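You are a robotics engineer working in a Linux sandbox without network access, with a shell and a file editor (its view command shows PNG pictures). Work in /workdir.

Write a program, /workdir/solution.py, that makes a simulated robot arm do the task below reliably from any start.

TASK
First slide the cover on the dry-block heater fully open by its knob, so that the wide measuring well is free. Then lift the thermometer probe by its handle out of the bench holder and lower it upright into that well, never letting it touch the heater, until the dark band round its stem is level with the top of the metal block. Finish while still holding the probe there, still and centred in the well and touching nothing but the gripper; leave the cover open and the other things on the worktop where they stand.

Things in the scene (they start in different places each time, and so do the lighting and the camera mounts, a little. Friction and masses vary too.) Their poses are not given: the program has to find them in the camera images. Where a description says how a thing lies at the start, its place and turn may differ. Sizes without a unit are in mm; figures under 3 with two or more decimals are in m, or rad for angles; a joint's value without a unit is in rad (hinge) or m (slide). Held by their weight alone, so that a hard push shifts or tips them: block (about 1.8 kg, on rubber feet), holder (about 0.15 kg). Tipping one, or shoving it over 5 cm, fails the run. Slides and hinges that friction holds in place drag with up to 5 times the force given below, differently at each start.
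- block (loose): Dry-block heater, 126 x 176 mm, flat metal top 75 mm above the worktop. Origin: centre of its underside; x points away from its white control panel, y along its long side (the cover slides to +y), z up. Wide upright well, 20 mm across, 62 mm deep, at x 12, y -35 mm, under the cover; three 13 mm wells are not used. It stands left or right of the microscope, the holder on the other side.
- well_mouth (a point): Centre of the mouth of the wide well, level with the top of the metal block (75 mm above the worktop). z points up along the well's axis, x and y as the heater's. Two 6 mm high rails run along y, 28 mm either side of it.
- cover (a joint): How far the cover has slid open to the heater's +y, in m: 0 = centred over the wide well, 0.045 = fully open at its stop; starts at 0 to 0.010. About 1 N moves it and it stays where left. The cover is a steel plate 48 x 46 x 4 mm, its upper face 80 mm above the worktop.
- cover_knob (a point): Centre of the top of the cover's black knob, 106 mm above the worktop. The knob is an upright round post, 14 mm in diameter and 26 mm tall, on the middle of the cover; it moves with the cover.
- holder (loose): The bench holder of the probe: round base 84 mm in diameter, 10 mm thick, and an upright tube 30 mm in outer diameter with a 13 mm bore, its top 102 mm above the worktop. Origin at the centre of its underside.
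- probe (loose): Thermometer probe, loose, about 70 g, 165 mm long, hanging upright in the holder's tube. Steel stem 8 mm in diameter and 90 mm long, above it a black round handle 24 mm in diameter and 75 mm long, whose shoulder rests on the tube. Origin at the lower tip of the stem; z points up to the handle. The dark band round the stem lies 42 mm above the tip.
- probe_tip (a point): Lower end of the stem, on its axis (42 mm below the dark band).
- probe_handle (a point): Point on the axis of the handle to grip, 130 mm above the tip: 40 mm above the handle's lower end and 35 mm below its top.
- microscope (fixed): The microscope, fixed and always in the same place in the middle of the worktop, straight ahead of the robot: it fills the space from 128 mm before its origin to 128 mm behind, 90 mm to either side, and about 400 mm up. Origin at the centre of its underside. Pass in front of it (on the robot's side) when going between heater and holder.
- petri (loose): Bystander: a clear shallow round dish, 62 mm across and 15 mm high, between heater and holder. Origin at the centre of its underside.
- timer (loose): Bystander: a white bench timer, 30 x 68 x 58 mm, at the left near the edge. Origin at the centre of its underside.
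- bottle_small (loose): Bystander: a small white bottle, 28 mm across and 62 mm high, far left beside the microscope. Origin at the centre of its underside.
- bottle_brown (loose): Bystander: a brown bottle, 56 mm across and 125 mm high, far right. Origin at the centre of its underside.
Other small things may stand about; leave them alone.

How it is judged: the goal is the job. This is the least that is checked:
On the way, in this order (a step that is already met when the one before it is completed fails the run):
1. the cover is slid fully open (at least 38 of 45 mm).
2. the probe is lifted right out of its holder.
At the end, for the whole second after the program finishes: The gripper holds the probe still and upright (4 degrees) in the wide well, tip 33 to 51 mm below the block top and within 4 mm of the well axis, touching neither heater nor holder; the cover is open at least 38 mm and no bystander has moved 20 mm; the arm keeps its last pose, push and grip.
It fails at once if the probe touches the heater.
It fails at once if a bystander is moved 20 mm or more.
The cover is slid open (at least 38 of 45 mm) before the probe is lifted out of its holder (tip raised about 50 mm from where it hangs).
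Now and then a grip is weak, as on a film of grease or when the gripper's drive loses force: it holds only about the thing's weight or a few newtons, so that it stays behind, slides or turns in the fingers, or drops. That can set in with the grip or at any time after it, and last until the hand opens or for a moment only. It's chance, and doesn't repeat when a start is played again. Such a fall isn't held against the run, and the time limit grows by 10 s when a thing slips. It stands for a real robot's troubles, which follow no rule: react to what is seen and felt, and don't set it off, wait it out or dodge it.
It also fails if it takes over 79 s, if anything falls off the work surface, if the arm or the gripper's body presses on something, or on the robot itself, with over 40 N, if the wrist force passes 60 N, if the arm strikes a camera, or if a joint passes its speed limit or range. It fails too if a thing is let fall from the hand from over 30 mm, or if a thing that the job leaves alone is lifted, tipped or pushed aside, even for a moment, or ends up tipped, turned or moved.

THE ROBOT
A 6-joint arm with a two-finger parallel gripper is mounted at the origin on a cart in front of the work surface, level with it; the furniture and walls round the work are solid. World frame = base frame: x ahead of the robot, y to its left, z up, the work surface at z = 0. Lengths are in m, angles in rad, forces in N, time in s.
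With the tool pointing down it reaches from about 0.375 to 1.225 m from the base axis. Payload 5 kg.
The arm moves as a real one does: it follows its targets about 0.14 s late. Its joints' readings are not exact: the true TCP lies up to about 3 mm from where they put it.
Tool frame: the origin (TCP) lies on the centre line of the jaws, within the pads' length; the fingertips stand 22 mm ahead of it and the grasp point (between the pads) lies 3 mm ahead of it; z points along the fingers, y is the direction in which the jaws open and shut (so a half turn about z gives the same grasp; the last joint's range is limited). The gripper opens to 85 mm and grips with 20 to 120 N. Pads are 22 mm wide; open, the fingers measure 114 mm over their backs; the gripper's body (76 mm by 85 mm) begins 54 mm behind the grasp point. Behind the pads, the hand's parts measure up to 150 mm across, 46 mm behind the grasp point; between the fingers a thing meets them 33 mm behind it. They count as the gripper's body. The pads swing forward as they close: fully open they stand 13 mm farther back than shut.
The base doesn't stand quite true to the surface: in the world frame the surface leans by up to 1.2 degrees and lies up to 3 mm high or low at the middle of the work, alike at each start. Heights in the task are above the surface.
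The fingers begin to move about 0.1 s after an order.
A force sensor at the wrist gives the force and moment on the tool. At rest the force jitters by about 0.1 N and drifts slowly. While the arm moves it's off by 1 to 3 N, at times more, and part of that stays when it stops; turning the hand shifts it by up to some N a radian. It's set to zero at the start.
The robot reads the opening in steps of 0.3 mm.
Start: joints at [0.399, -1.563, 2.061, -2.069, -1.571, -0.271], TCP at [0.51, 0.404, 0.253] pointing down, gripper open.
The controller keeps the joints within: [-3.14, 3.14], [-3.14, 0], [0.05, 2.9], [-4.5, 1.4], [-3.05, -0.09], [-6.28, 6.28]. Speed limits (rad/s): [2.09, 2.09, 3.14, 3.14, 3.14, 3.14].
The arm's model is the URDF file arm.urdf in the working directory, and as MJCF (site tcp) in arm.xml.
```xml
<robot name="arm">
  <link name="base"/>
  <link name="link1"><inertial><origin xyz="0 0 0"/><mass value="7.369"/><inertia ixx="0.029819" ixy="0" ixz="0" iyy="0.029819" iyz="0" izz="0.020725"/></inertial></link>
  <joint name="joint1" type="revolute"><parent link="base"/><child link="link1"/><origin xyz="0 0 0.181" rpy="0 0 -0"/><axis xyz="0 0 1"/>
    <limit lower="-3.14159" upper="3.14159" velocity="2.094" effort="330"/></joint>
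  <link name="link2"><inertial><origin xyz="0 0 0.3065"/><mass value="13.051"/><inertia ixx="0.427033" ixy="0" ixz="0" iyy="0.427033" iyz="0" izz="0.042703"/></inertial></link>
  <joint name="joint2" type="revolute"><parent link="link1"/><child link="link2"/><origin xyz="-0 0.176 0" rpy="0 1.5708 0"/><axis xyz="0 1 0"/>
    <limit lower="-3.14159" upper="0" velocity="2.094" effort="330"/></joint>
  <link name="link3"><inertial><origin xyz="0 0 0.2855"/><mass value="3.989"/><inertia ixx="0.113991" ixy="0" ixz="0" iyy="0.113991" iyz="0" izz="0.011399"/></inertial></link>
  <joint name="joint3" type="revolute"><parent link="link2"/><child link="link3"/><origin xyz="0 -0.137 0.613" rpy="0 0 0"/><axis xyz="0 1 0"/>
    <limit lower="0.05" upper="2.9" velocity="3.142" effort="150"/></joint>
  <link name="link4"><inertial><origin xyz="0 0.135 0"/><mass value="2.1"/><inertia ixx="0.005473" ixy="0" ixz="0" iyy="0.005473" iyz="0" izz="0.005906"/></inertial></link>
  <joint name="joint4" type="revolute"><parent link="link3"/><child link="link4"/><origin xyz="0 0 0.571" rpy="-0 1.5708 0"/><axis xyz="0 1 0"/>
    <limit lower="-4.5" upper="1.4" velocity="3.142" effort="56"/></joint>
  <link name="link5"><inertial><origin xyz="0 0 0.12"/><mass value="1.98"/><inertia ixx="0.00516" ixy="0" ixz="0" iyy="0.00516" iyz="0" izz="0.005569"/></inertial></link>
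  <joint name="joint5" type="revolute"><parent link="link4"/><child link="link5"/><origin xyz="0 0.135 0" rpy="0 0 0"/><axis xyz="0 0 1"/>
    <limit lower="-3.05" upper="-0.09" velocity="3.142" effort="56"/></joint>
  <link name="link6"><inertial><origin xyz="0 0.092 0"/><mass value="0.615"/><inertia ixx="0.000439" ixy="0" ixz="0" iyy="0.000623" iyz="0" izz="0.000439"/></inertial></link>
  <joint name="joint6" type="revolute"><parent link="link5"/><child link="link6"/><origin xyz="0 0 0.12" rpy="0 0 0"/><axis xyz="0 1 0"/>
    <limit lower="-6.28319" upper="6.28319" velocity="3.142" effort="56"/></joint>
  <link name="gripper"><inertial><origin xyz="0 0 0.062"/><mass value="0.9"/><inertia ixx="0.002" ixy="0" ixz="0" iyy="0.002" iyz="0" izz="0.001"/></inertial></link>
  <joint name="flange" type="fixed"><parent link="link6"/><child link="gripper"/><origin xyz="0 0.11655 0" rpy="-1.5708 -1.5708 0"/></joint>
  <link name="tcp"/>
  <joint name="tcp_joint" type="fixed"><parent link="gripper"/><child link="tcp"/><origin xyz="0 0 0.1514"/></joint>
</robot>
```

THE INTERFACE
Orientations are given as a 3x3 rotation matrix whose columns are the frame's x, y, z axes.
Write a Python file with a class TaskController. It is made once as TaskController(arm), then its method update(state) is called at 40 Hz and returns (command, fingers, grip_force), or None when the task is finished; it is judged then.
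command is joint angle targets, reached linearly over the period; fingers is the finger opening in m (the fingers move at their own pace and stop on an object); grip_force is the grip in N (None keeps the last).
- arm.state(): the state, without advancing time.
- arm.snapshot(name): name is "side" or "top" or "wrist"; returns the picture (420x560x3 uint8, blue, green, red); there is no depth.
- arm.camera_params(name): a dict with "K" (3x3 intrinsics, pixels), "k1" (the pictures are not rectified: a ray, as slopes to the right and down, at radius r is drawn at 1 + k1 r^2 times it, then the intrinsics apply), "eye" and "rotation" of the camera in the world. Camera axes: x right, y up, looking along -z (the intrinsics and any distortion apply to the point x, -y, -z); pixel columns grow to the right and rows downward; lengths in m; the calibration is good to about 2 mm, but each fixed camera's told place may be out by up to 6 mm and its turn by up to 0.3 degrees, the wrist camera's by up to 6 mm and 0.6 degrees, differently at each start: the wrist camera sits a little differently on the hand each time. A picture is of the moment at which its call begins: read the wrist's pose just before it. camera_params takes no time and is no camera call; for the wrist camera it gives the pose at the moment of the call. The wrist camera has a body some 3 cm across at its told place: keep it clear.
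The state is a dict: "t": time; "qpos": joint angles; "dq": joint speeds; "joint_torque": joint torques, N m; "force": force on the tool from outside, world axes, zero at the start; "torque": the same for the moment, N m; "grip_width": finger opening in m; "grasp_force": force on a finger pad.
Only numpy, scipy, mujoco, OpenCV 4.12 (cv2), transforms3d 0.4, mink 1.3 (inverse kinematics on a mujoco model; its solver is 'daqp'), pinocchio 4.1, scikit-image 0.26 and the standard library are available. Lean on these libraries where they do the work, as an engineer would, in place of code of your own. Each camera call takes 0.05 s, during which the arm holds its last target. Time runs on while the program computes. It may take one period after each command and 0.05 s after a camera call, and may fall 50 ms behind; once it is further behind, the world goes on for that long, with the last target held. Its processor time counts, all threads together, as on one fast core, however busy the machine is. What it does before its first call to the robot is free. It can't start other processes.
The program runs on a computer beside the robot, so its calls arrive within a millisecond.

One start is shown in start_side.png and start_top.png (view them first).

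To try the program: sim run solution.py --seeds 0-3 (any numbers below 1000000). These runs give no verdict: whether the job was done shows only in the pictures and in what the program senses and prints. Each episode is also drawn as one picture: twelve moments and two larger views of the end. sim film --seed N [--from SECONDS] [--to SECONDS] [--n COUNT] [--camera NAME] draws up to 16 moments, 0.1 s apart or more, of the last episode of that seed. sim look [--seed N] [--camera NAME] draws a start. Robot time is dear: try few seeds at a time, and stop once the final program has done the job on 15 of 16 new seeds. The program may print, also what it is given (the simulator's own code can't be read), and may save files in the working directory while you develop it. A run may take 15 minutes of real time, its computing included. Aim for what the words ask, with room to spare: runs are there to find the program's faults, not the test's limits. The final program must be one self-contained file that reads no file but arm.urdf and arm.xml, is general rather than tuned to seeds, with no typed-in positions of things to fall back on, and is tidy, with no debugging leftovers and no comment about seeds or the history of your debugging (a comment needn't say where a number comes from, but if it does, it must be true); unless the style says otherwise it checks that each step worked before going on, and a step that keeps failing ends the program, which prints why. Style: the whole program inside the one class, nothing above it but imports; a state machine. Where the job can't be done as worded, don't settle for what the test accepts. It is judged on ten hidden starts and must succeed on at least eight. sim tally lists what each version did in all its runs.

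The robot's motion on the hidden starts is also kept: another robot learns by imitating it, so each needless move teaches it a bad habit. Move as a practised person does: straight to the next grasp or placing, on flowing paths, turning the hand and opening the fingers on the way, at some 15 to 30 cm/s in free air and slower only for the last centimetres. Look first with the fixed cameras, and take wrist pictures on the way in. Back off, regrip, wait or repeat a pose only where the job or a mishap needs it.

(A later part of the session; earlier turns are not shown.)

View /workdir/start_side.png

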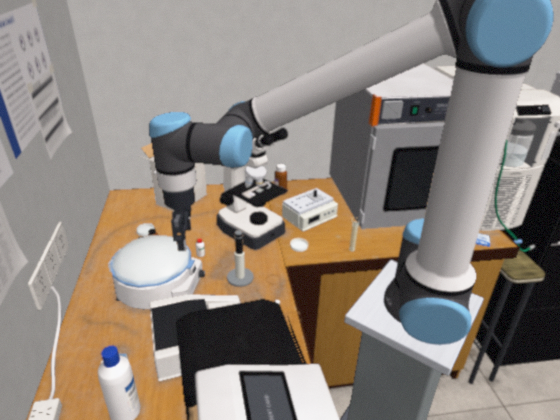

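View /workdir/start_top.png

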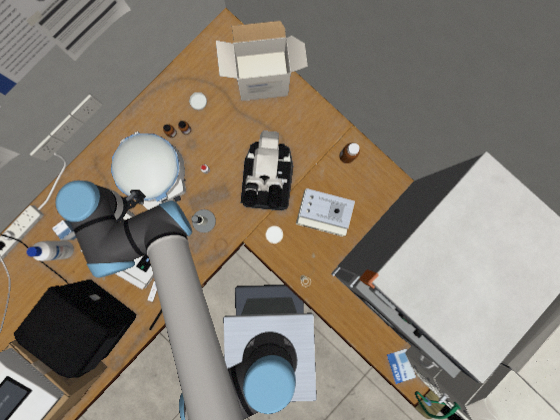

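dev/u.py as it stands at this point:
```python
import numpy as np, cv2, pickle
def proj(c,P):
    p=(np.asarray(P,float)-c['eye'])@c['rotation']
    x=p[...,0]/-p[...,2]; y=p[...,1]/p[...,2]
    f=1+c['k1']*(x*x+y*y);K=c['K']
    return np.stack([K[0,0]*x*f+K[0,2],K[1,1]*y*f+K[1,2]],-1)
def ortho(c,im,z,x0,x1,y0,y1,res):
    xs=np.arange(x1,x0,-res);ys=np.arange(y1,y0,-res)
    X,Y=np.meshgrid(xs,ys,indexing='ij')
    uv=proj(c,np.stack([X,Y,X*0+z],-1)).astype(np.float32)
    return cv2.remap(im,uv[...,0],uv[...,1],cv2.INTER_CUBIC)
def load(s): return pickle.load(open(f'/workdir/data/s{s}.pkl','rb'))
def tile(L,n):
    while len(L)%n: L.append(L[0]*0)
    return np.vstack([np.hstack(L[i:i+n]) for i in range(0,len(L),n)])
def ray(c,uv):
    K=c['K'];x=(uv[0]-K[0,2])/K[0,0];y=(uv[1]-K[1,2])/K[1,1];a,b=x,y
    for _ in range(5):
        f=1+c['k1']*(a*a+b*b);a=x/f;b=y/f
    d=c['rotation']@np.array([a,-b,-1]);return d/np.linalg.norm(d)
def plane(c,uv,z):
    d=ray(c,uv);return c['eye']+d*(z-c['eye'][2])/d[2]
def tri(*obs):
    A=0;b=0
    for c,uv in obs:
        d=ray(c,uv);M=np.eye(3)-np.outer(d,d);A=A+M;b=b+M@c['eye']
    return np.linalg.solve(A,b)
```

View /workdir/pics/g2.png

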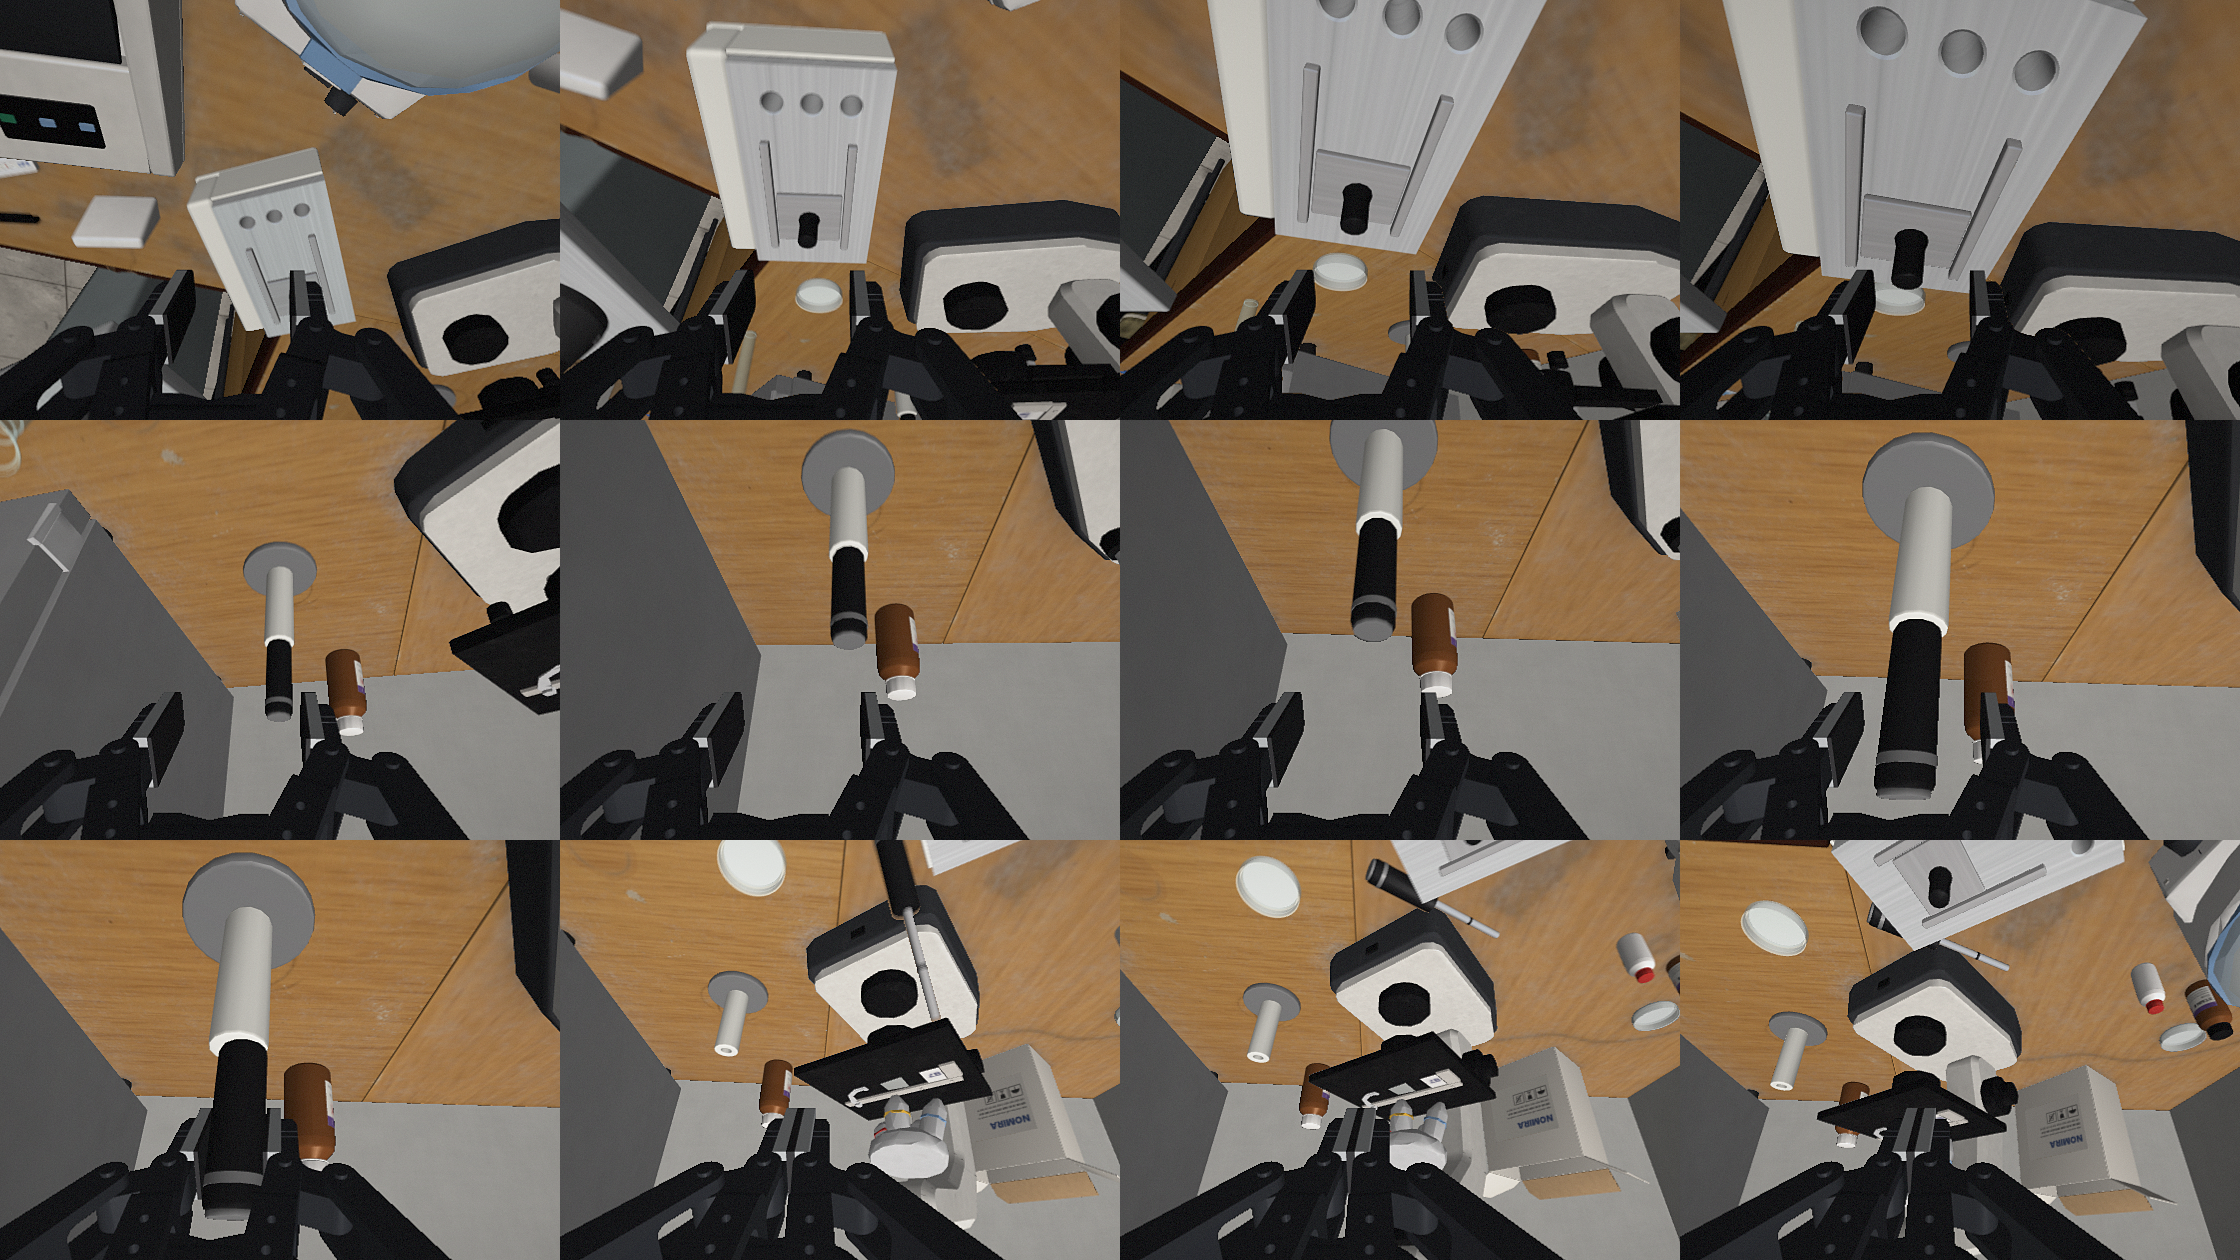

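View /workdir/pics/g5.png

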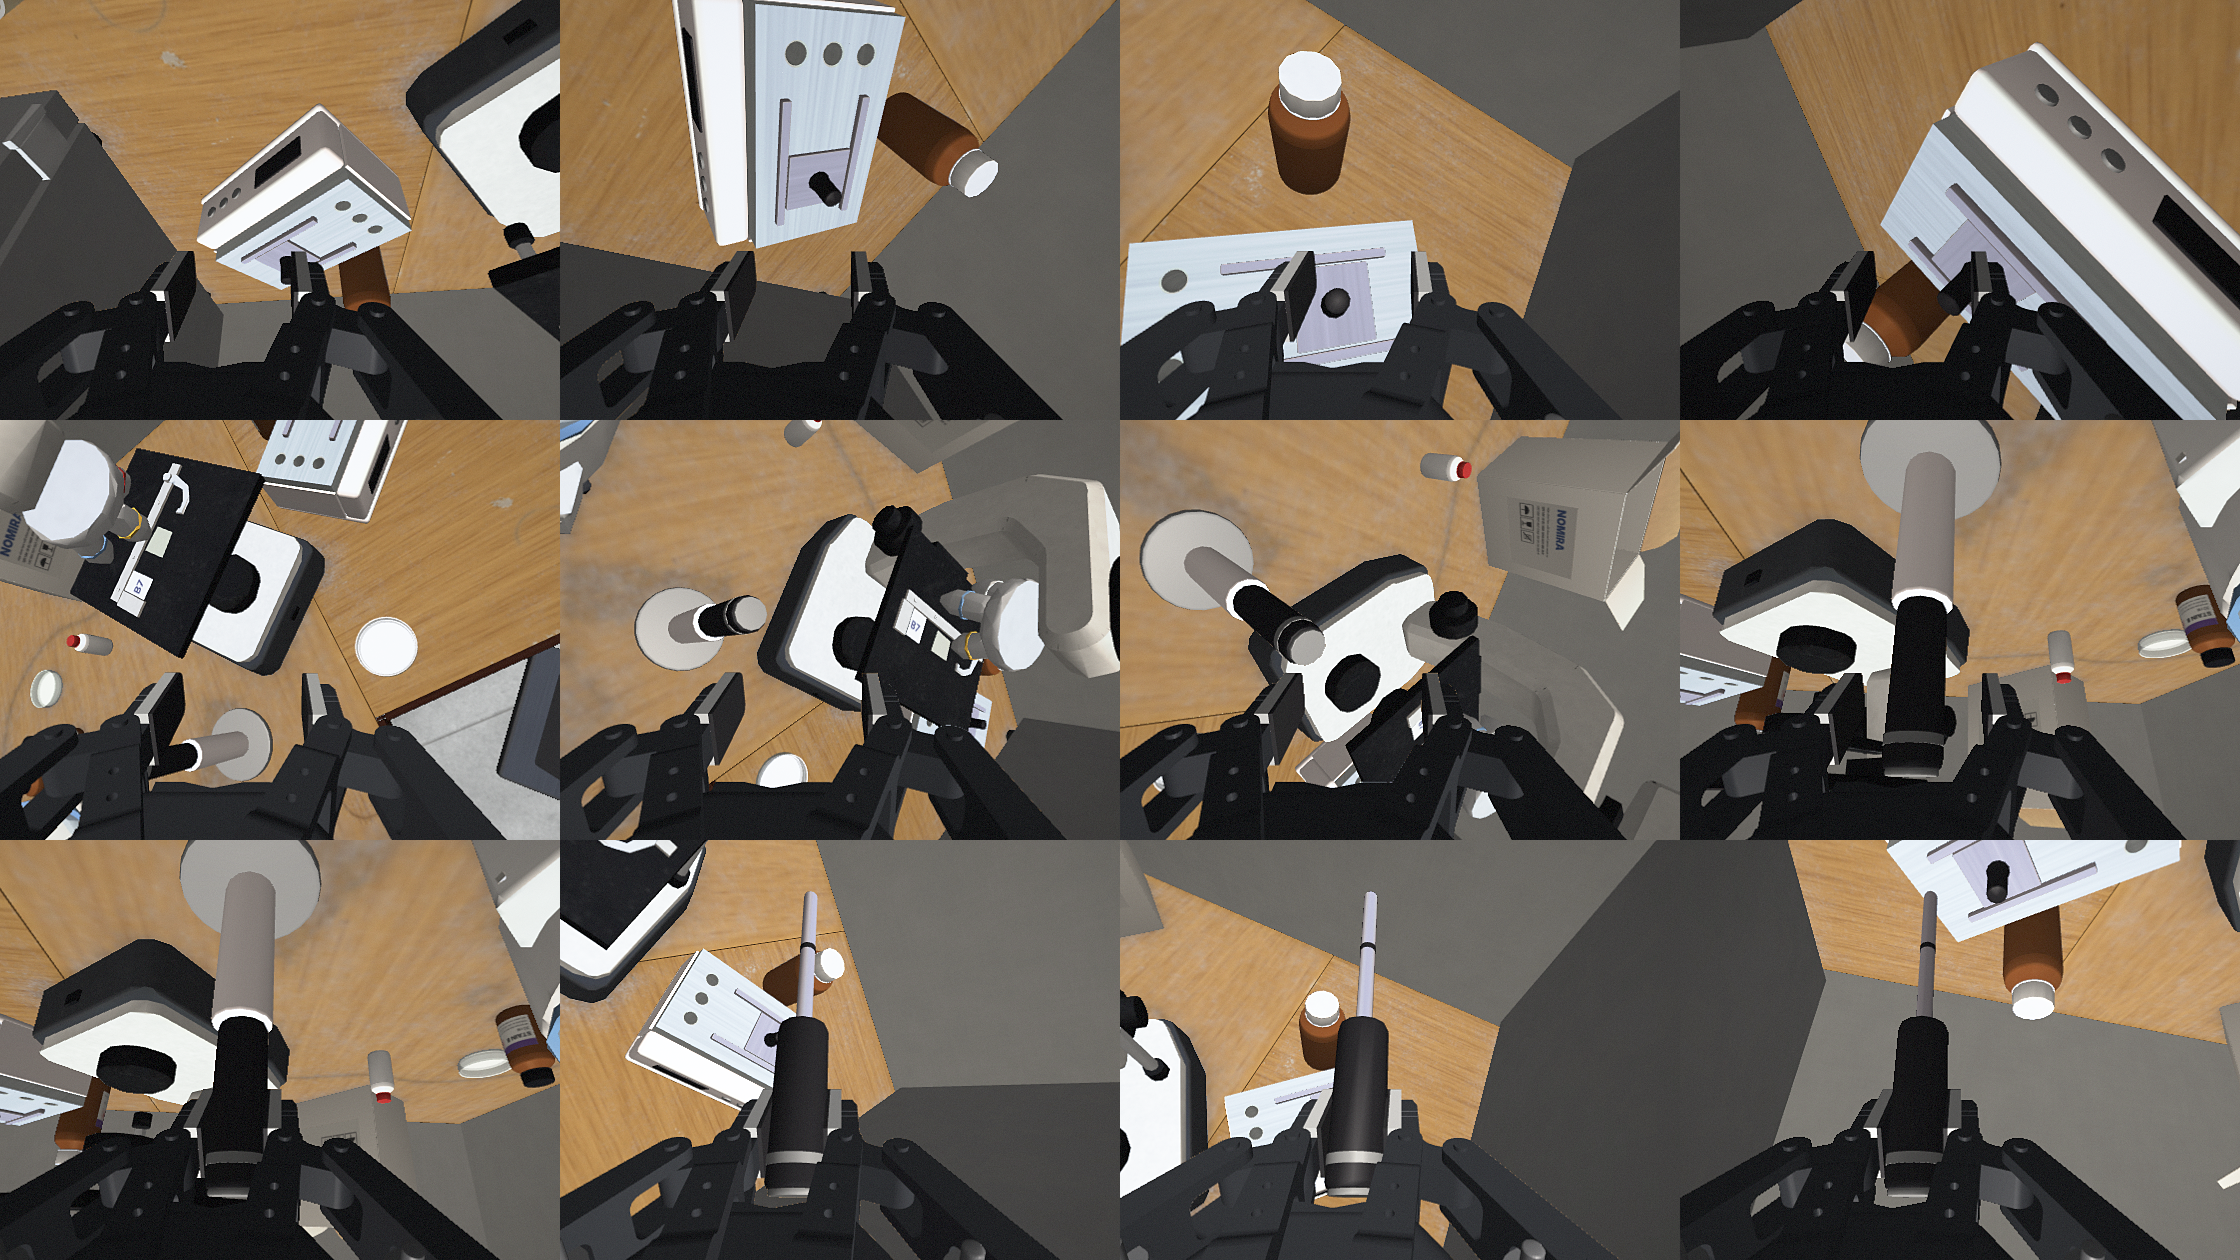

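```bash
cd /workdir/dev; python3 - <<'E'
from u import *
R={s:pickle.load(open(f'../data/g{s}.pkl','rb')) for s in [2,5,7]}
def z(s,i,x,y,w=100,h=100,k=5): 
    im=R[s][0][i][2][y:y+h,x:x+w]; im=(255*(im/255.)**0.6).astype(np.uint8)
    return cv2.resize(im,None,fx=k,fy=k,interpolation=cv2.INTER_CUBIC)
L=[z(7,5,185,195),z(2,5,180,210),z(2,5,170,0),z(5,16,200,40),z(5,16,195,140),z(5,16,190,275),z(2,11,185,290),z(2,11,190,150),z(2,9,205,135),z(2,9,105,265),z(2,9,270,265),z(2,11,175,5)]
cv2.imwrite('../pics/a.png',tile(L,4))
O=[]
for s,i in [(2,2),(5,2)]:
    r=R[s][0][i];sc=R[s][2];a=sc[3]
    X,Y=np.meshgrid(np.arange(.07,-.09,-.0002),np.arange(.135,-.065,-.0002),indexing='ij')
    uv=proj(r[1],np.stack([sc[0]+X*np.cos(a)-Y*np.sin(a),sc[1]+X*np.sin(a)+Y*np.cos(a),X*0+.075],-1)).astype(np.float32)
    O.append(cv2.remap(r[2],uv[...,0],uv[...,1],cv2.INTER_CUBIC))
cv2.imwrite('../pics/b.png',np.hstack(O))
np.set_printoptions(precision=3,suppress=True,linewidth=200)
for st,p,m in R[7][1][360:480:2]: print(round(st['t'],3),p[:3],m,st['force'],round(st['grip_width'],4),round(st['grasp_force'],1),st['torque'])
E
```

View /workdir/pics/a.png

View /workdir/pics/b.png

```text
9.608 [0.4   0.207 0.153] [0.4   0.207 0.159] [-0.675  1.099 -0.072] 0.0549 0.0 [ 1.214 -0.877 -0.023]
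9.658 [0.4   0.207 0.152] [0.4   0.207 0.157] [-0.17   0.651 -0.232] 0.0549 0.0 [ 1.2   -0.881 -0.018]
9.708 [0.4   0.207 0.152] [0.4   0.207 0.155] [-0.187  0.442 -0.655] 0.0549 0.0 [ 1.205 -0.874 -0.018]
9.758 [0.4   0.207 0.152] [0.4   0.207 0.154] [-0.052  0.038 -0.822] 0.0549 0.0 [ 1.206 -0.884 -0.011]
9.808 [0.4   0.207 0.152] [0.4   0.207 0.153] [-0.03  -0.134 -0.585] 0.0549 0.0 [ 1.194 -0.877 -0.027]
9.858 [0.4   0.207 0.152] [0.4   0.207 0.152] [ 0.178  0.394 -0.129] 0.0549 0.0 [ 1.185 -0.867 -0.013]
9.908 [0.4   0.207 0.152] [0.4   0.207 0.152] [0.142 0.107 0.007] 0.0549 0.0 [ 1.17  -0.86  -0.013]
9.958 [0.4   0.207 0.152] [0.4   0.207 0.152] [ 0.143 -0.053  0.09 ] 0.0549 0.0 [ 1.186 -0.863 -0.014]
10.058 [0.4   0.207 0.152] [0.4   0.207 0.152] [ 0.092  0.336 -0.029] 0.0549 0.0 [ 1.166 -0.864 -0.017]
10.108 [0.4   0.207 0.152] [0.4   0.207 0.152] [ 0.1    0.195 -0.023] 0.0549 0.0 [ 1.178 -0.851 -0.017]
10.158 [0.4   0.207 0.152] [0.4   0.207 0.152] [ 0.002  0.157 -0.158] 0.0527 0.0 [ 1.174 -0.86  -0.016]
10.208 [0.4   0.207 0.152] [0.4   0.207 0.152] [-0.082  0.154 -0.159] 0.0456 0.0 [ 1.189 -0.878 -0.012]
10.258 [0.4   0.207 0.152] [0.4   0.207 0.152] [-0.03   0.141 -0.281] 0.0379 0.0 [ 1.186 -0.871 -0.023]
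10.308 [0.4   0.207 0.152] [0.4   0.207 0.152] [ 0.003  0.098 -0.106] 0.0306 0.0 [ 1.165 -0.87  -0.017]
10.358 [0.4   0.207 0.152] [0.4   0.207 0.152] [0.242 0.513 2.316] 0.0232 31.5 [ 0.962 -0.536 -0.073]
10.408 [0.4   0.207 0.152] [0.4   0.207 0.152] [-0.328  0.714  1.814] 0.0227 58.5 [ 1.042 -0.559 -0.131]
10.458 [0.4   0.207 0.152] [0.4   0.207 0.152] [-0.306  0.613  1.714] 0.0227 58.5 [ 1.019 -0.581 -0.104]
10.508 [0.4   0.207 0.152] [0.4   0.207 0.152] [-0.346  0.683  1.809] 0.0227 58.5 [ 1.019 -0.575 -0.108]
10.558 [0.4   0.207 0.152] [0.4   0.207 0.152] [-0.297  0.798  1.818] 0.0227 58.5 [ 1.024 -0.589 -0.106]
10.608 [0.4   0.207 0.152] [0.4   0.207 0.152] [-0.226  0.827  1.878] 0.0227 58.5 [ 1.016 -0.579 -0.109]
10.658 [0.4   0.207 0.152] [0.4   0.207 0.152] [-0.217  0.646  1.723] 0.0227 58.5 [ 1.026 -0.579 -0.108]
10.708 [0.4   0.207 0.152] [0.4   0.207 0.152] [-0.385  0.714  1.8  ] 0.0227 58.5 [ 1.022 -0.584 -0.112]
10.758 [0.4   0.207 0.152] [0.4   0.207 0.152] [-0.309  0.601  1.723] 0.0227 58.5 [ 1.022 -0.587 -0.116]
10.858 [0.4   0.207 0.152] [0.4   0.207 0.152] [-0.296  0.621  1.815] 0.0227 58.5 [ 1.018 -0.575 -0.111]
10.908 [0.4   0.207 0.153] [0.4   0.207 0.152] [-0.276  0.785  1.402] 0.0227 58.5 [ 1.075 -0.629 -0.095]
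10.958 [0.4   0.207 0.155] [0.4   0.207 0.152] [ 0.059  0.4   -1.169] 0.0227 58.6 [ 1.313 -0.952 -0.015]
11.008 [0.4   0.207 0.157] [0.4   0.207 0.153] [ 0.439  0.527 -1.372] 0.0227 58.6 [ 1.332 -0.98  -0.02 ]
11.058 [0.4   0.207 0.162] [0.4   0.207 0.154] [ 0.118  0.717 -1.487] 0.0227 58.6 [ 1.325 -0.966 -0.02 ]
11.108 [0.4   0.207 0.168] [0.4   0.207 0.155] [-0.045  0.481 -2.915] 0.0227 58.6 [ 1.334 -0.978 -0.016]
11.158 [0.4   0.207 0.175] [0.4   0.207 0.158] [-0.37   0.209 -2.518] 0.0227 58.6 [ 1.361 -0.993 -0.023]
11.208 [0.4   0.207 0.184] [0.4   0.207 0.162] [-1.301  0.134 -1.624] 0.0227 58.6 [ 1.366 -0.993 -0.018]
11.258 [0.4   0.207 0.195] [0.4   0.207 0.168] [-0.646 -0.337 -0.848] 0.0227 58.6 [ 1.361 -1.006 -0.024]
11.308 [0.4   0.207 0.207] [0.4   0.207 0.175] [-0.773 -0.9   -1.806] 0.0227 58.6 [ 1.364 -1.007 -0.013]
11.358 [0.4   0.207 0.22 ] [0.4   0.207 0.184] [-0.252  0.764 -2.015] 0.0227 58.6 [ 1.371 -1.009 -0.018]
11.408 [0.4   0.207 0.234] [0.4   0.207 0.194] [-0.798  0.282 -2.99 ] 0.0227 58.6 [ 1.366 -0.992 -0.017]
11.458 [0.4   0.207 0.248] [0.4   0.207 0.205] [-0.011  0.024 -2.049] 0.0227 58.6 [ 1.346 -0.996 -0.017]
11.508 [0.4   0.207 0.262] [0.4   0.207 0.218] [-0.848  0.425 -1.938] 0.0227 58.6 [ 1.333 -0.974 -0.022]
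11.558 [0.397 0.199 0.272] [0.4   0.207 0.231] [-0.997 -0.526 -1.963] 0.0227 58.6 [ 1.307 -0.958 -0.016]
11.608 [0.394 0.188 0.279] [0.4   0.207 0.245] [1.148 1.369 0.615] 0.0227 58.6 [ 1.466 -0.971 -0.106]
11.658 [0.39  0.176 0.284] [0.399 0.203 0.257] [0.412 3.468 0.105] 0.0227 58.7 [ 1.422 -0.947 -0.101]
11.708 [0.386 0.164 0.289] [0.397 0.197 0.267] [-0.752  2.224  1.054] 0.0227 58.8 [ 1.361 -0.931 -0.069]
11.758 [0.382 0.152 0.293] [0.394 0.187 0.275] [-0.285 -0.551 -0.252] 0.0227 58.8 [ 1.305 -0.913 -0.054]
11.808 [0.378 0.14  0.298] [0.391 0.177 0.282] [ 0.31  -0.2   -2.119] 0.0227 58.8 [ 1.24  -0.911 -0.039]
11.858 [0.374 0.127 0.301] [0.387 0.165 0.287] [-0.396  0.859 -0.633] 0.0227 58.8 [ 1.201 -0.904 -0.024]
11.908 [0.37  0.115 0.305] [0.383 0.154 0.292] [-0.77   1.685  0.402] 0.0227 58.8 [ 1.168 -0.907 -0.022]
11.958 [0.367 0.103 0.309] [0.38  0.142 0.297] [ 1.306  2.074 -0.829] 0.0227 58.8 [ 1.13  -0.917 -0.024]
12.008 [0.363 0.09  0.312] [0.376 0.129 0.301] [-0.096  0.524 -1.167] 0.0227 58.8 [ 1.106 -0.909 -0.024]
12.058 [0.359 0.078 0.315] [0.372 0.117 0.304] [ 0.265  0.935 -2.166] 0.0227 58.8 [ 1.068 -0.884 -0.016]
12.108 [0.356 0.066 0.319] [0.368 0.105 0.308] [-0.235  1.481 -0.626] 0.0227 58.8 [ 1.033 -0.89  -0.012]
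12.158 [0.352 0.053 0.322] [0.364 0.093 0.312] [ 0.252  1.453 -0.791] 0.0227 58.8 [ 1.001 -0.868 -0.017]
12.258 [0.349 0.041 0.325] [0.358 0.071 0.317] [-0.079  0.027 -0.295] 0.0227 58.8 [ 0.841 -0.809  0.003]
12.308 [0.346 0.029 0.328] [0.355 0.063 0.32 ] [ 0.055  1.573 -1.725] 0.0227 58.8 [ 1.054 -0.866 -0.058]
12.358 [0.343 0.016 0.33 ] [0.353 0.053 0.322] [ 0.85   0.635 -1.692] 0.0227 58.8 [ 1.009 -0.867 -0.051]
12.408 [0.34  0.004 0.333] [0.35  0.042 0.324] [-0.182  0.495 -1.733] 0.0227 58.8 [ 0.921 -0.827 -0.046]
12.458 [ 0.338 -0.009  0.336] [0.347 0.03  0.327] [-0.571  0.103 -0.598] 0.0227 58.8 [ 0.84  -0.807 -0.02 ]
12.508 [ 0.336 -0.021  0.338] [0.344 0.018 0.33 ] [-1.179  0.087 -1.439] 0.0227 58.8 [ 0.784 -0.755 -0.018]
12.558 [ 0.334 -0.034  0.341] [0.342 0.006 0.332] [-0.79  -0.937 -1.896] 0.0227 58.8 [ 0.748 -0.73  -0.018]
12.608 [ 0.333 -0.047  0.343] [ 0.339 -0.006  0.335] [ 0.833 -0.355 -2.769] 0.0227 58.8 [ 0.697 -0.717 -0.025]
12.658 [ 0.332 -0.06   0.345] [ 0.337 -0.019  0.338] [-0.371  2.102 -2.356] 0.0227 58.8 [ 0.659 -0.69  -0.024]
12.708 [ 0.332 -0.073  0.347] [ 0.336 -0.032  0.34 ] [-1.786  0.878 -0.382] 0.0227 58.8 [ 0.616 -0.658 -0.029]
```

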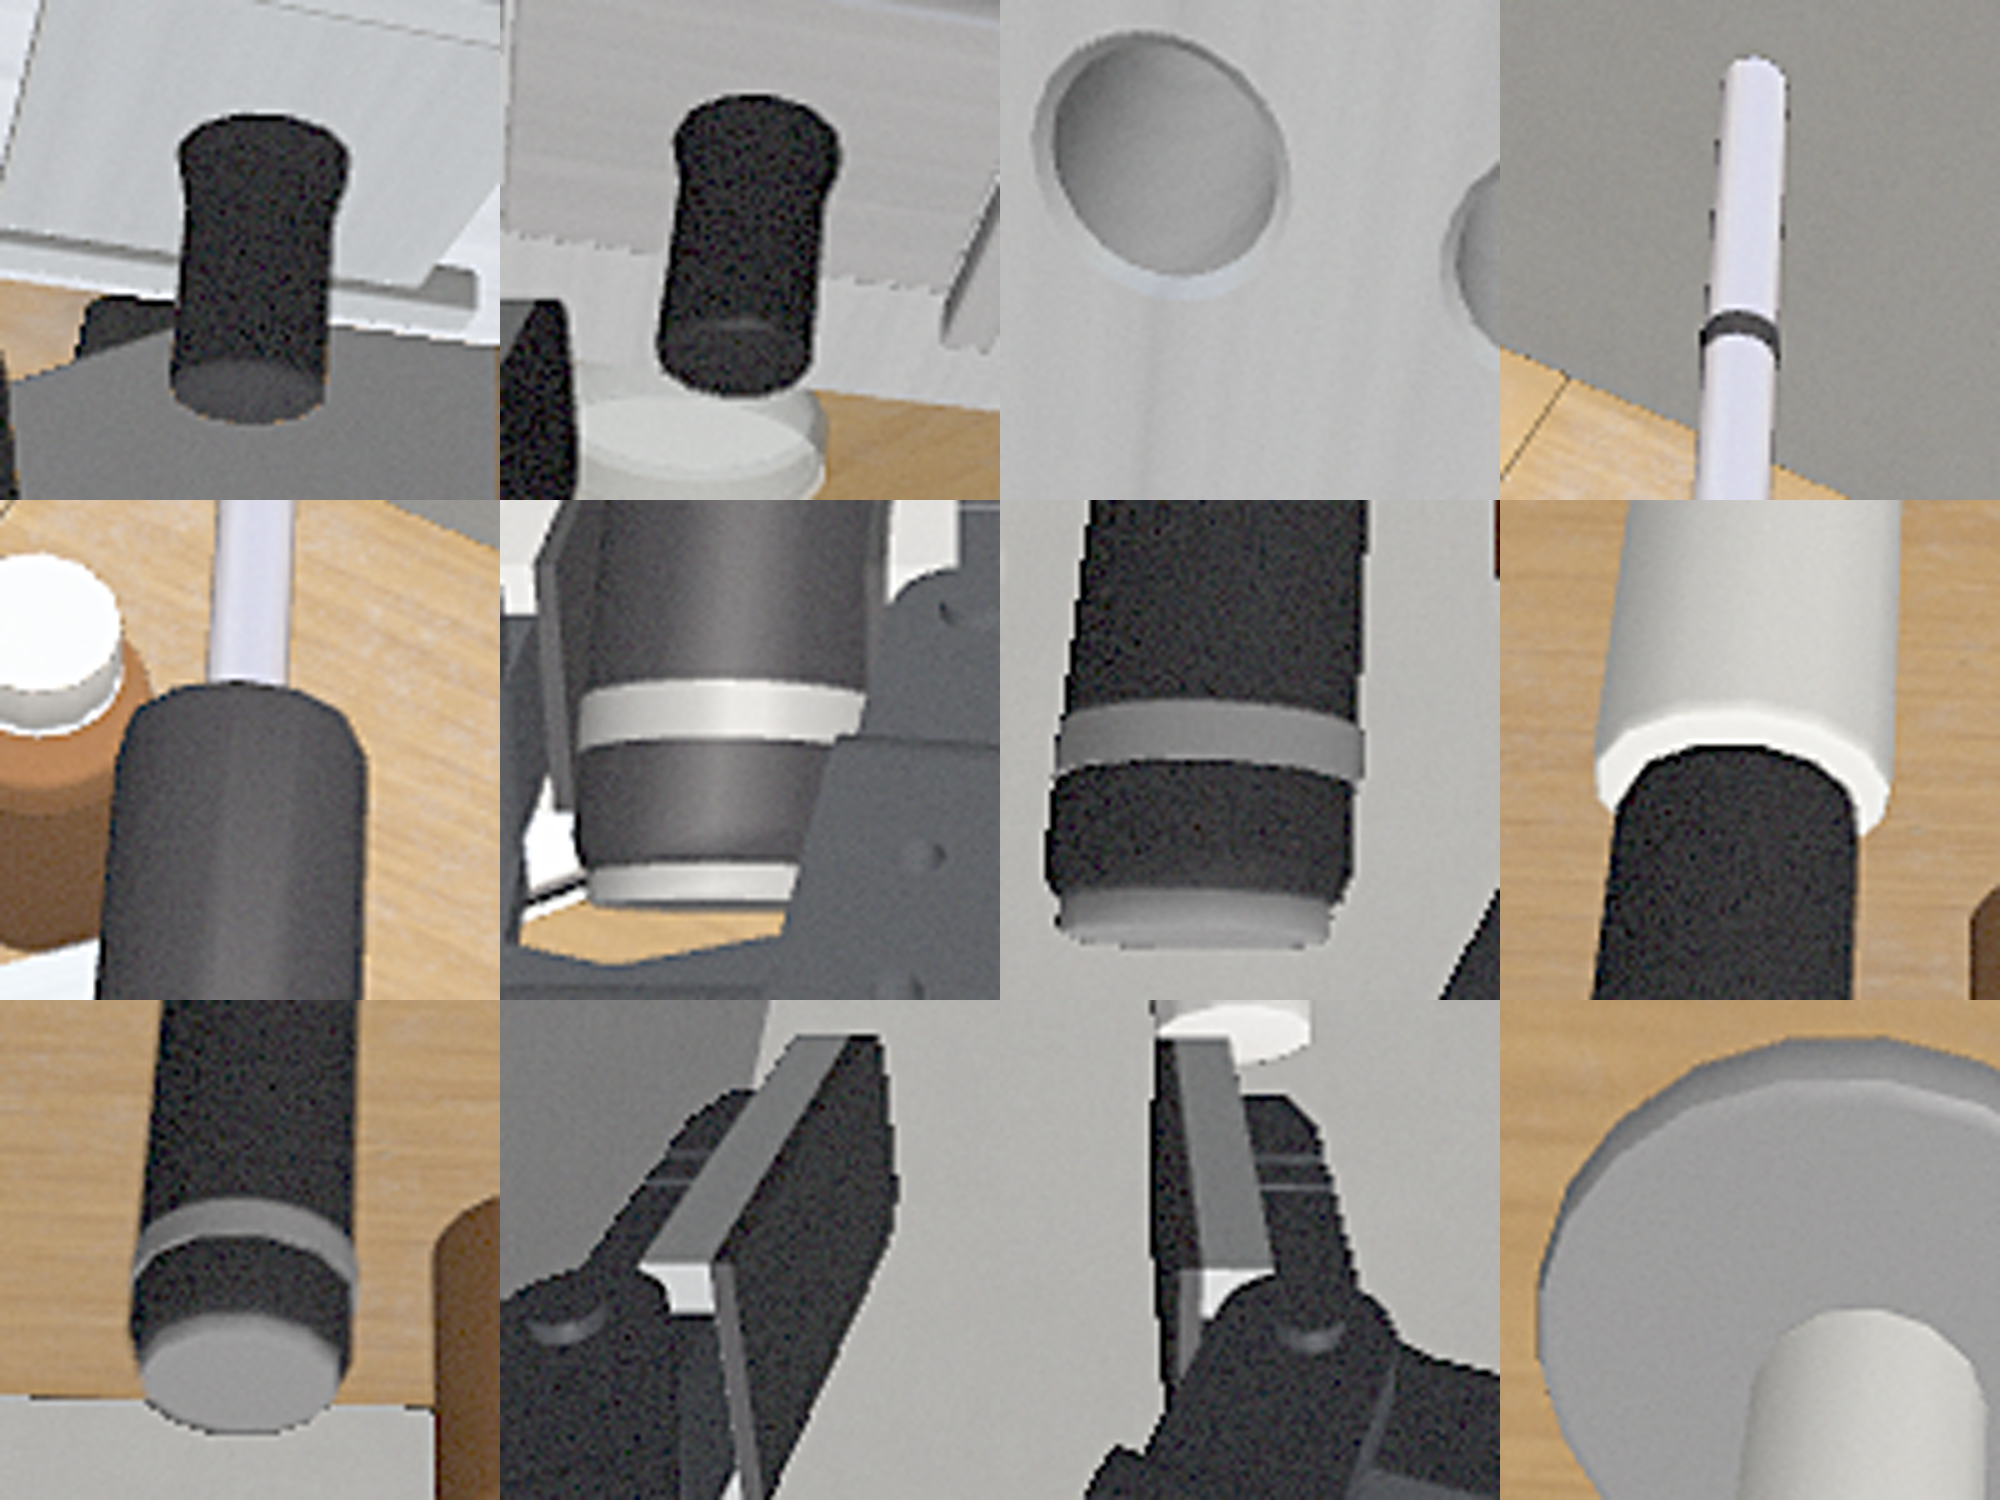

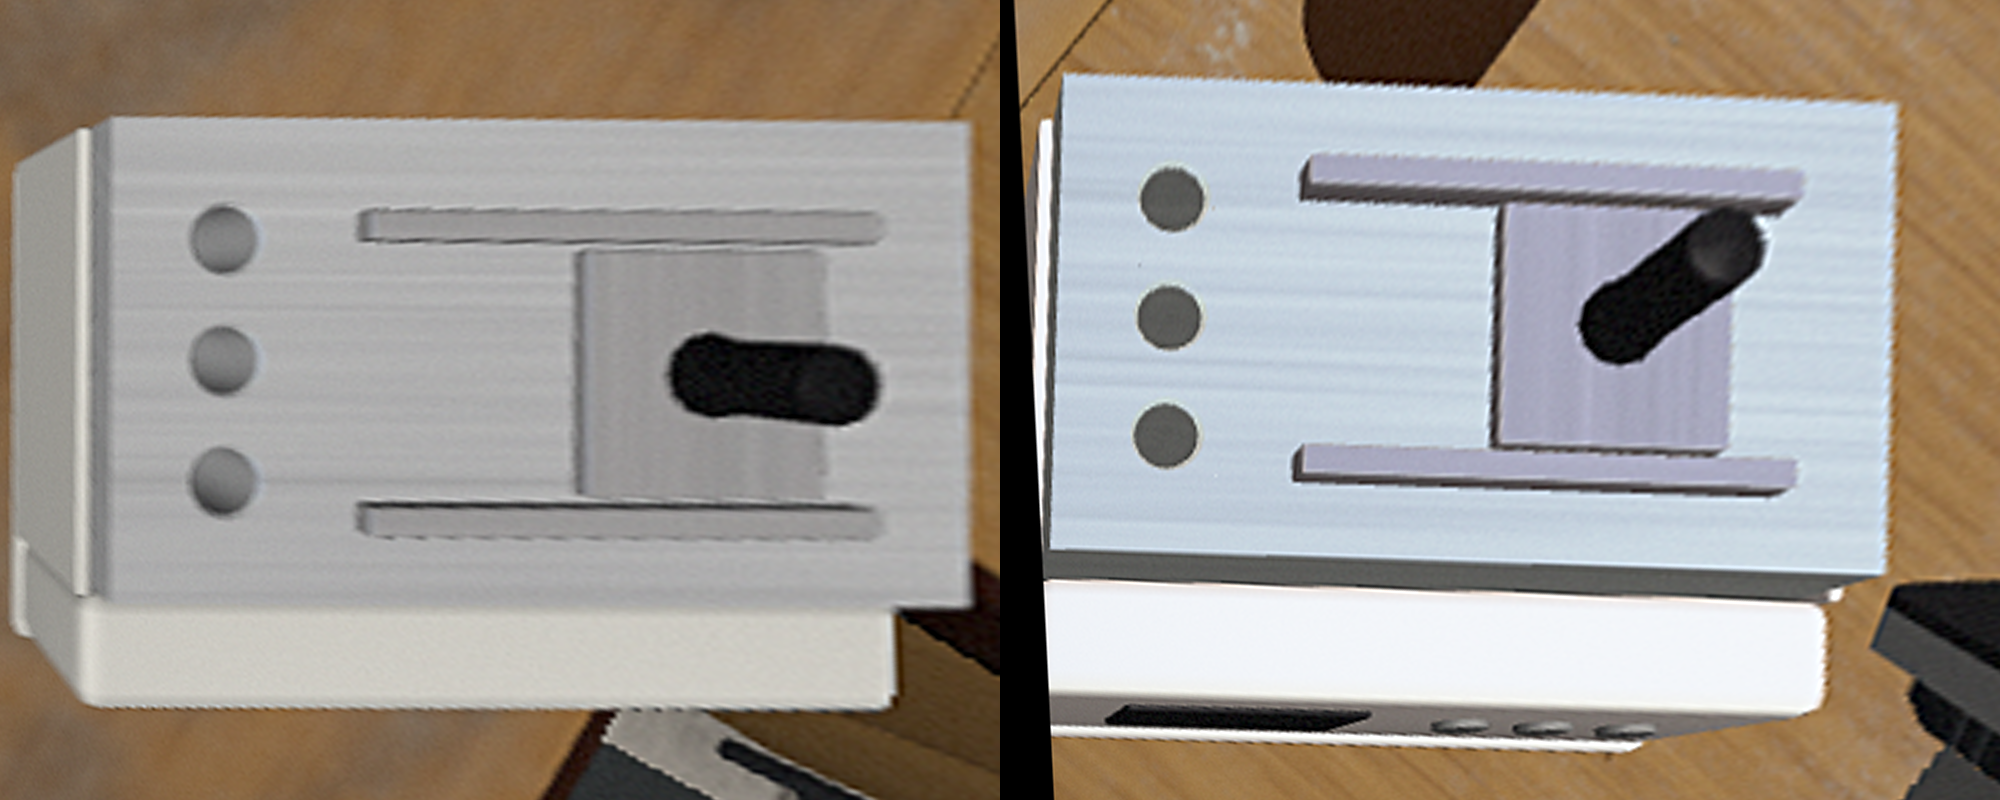

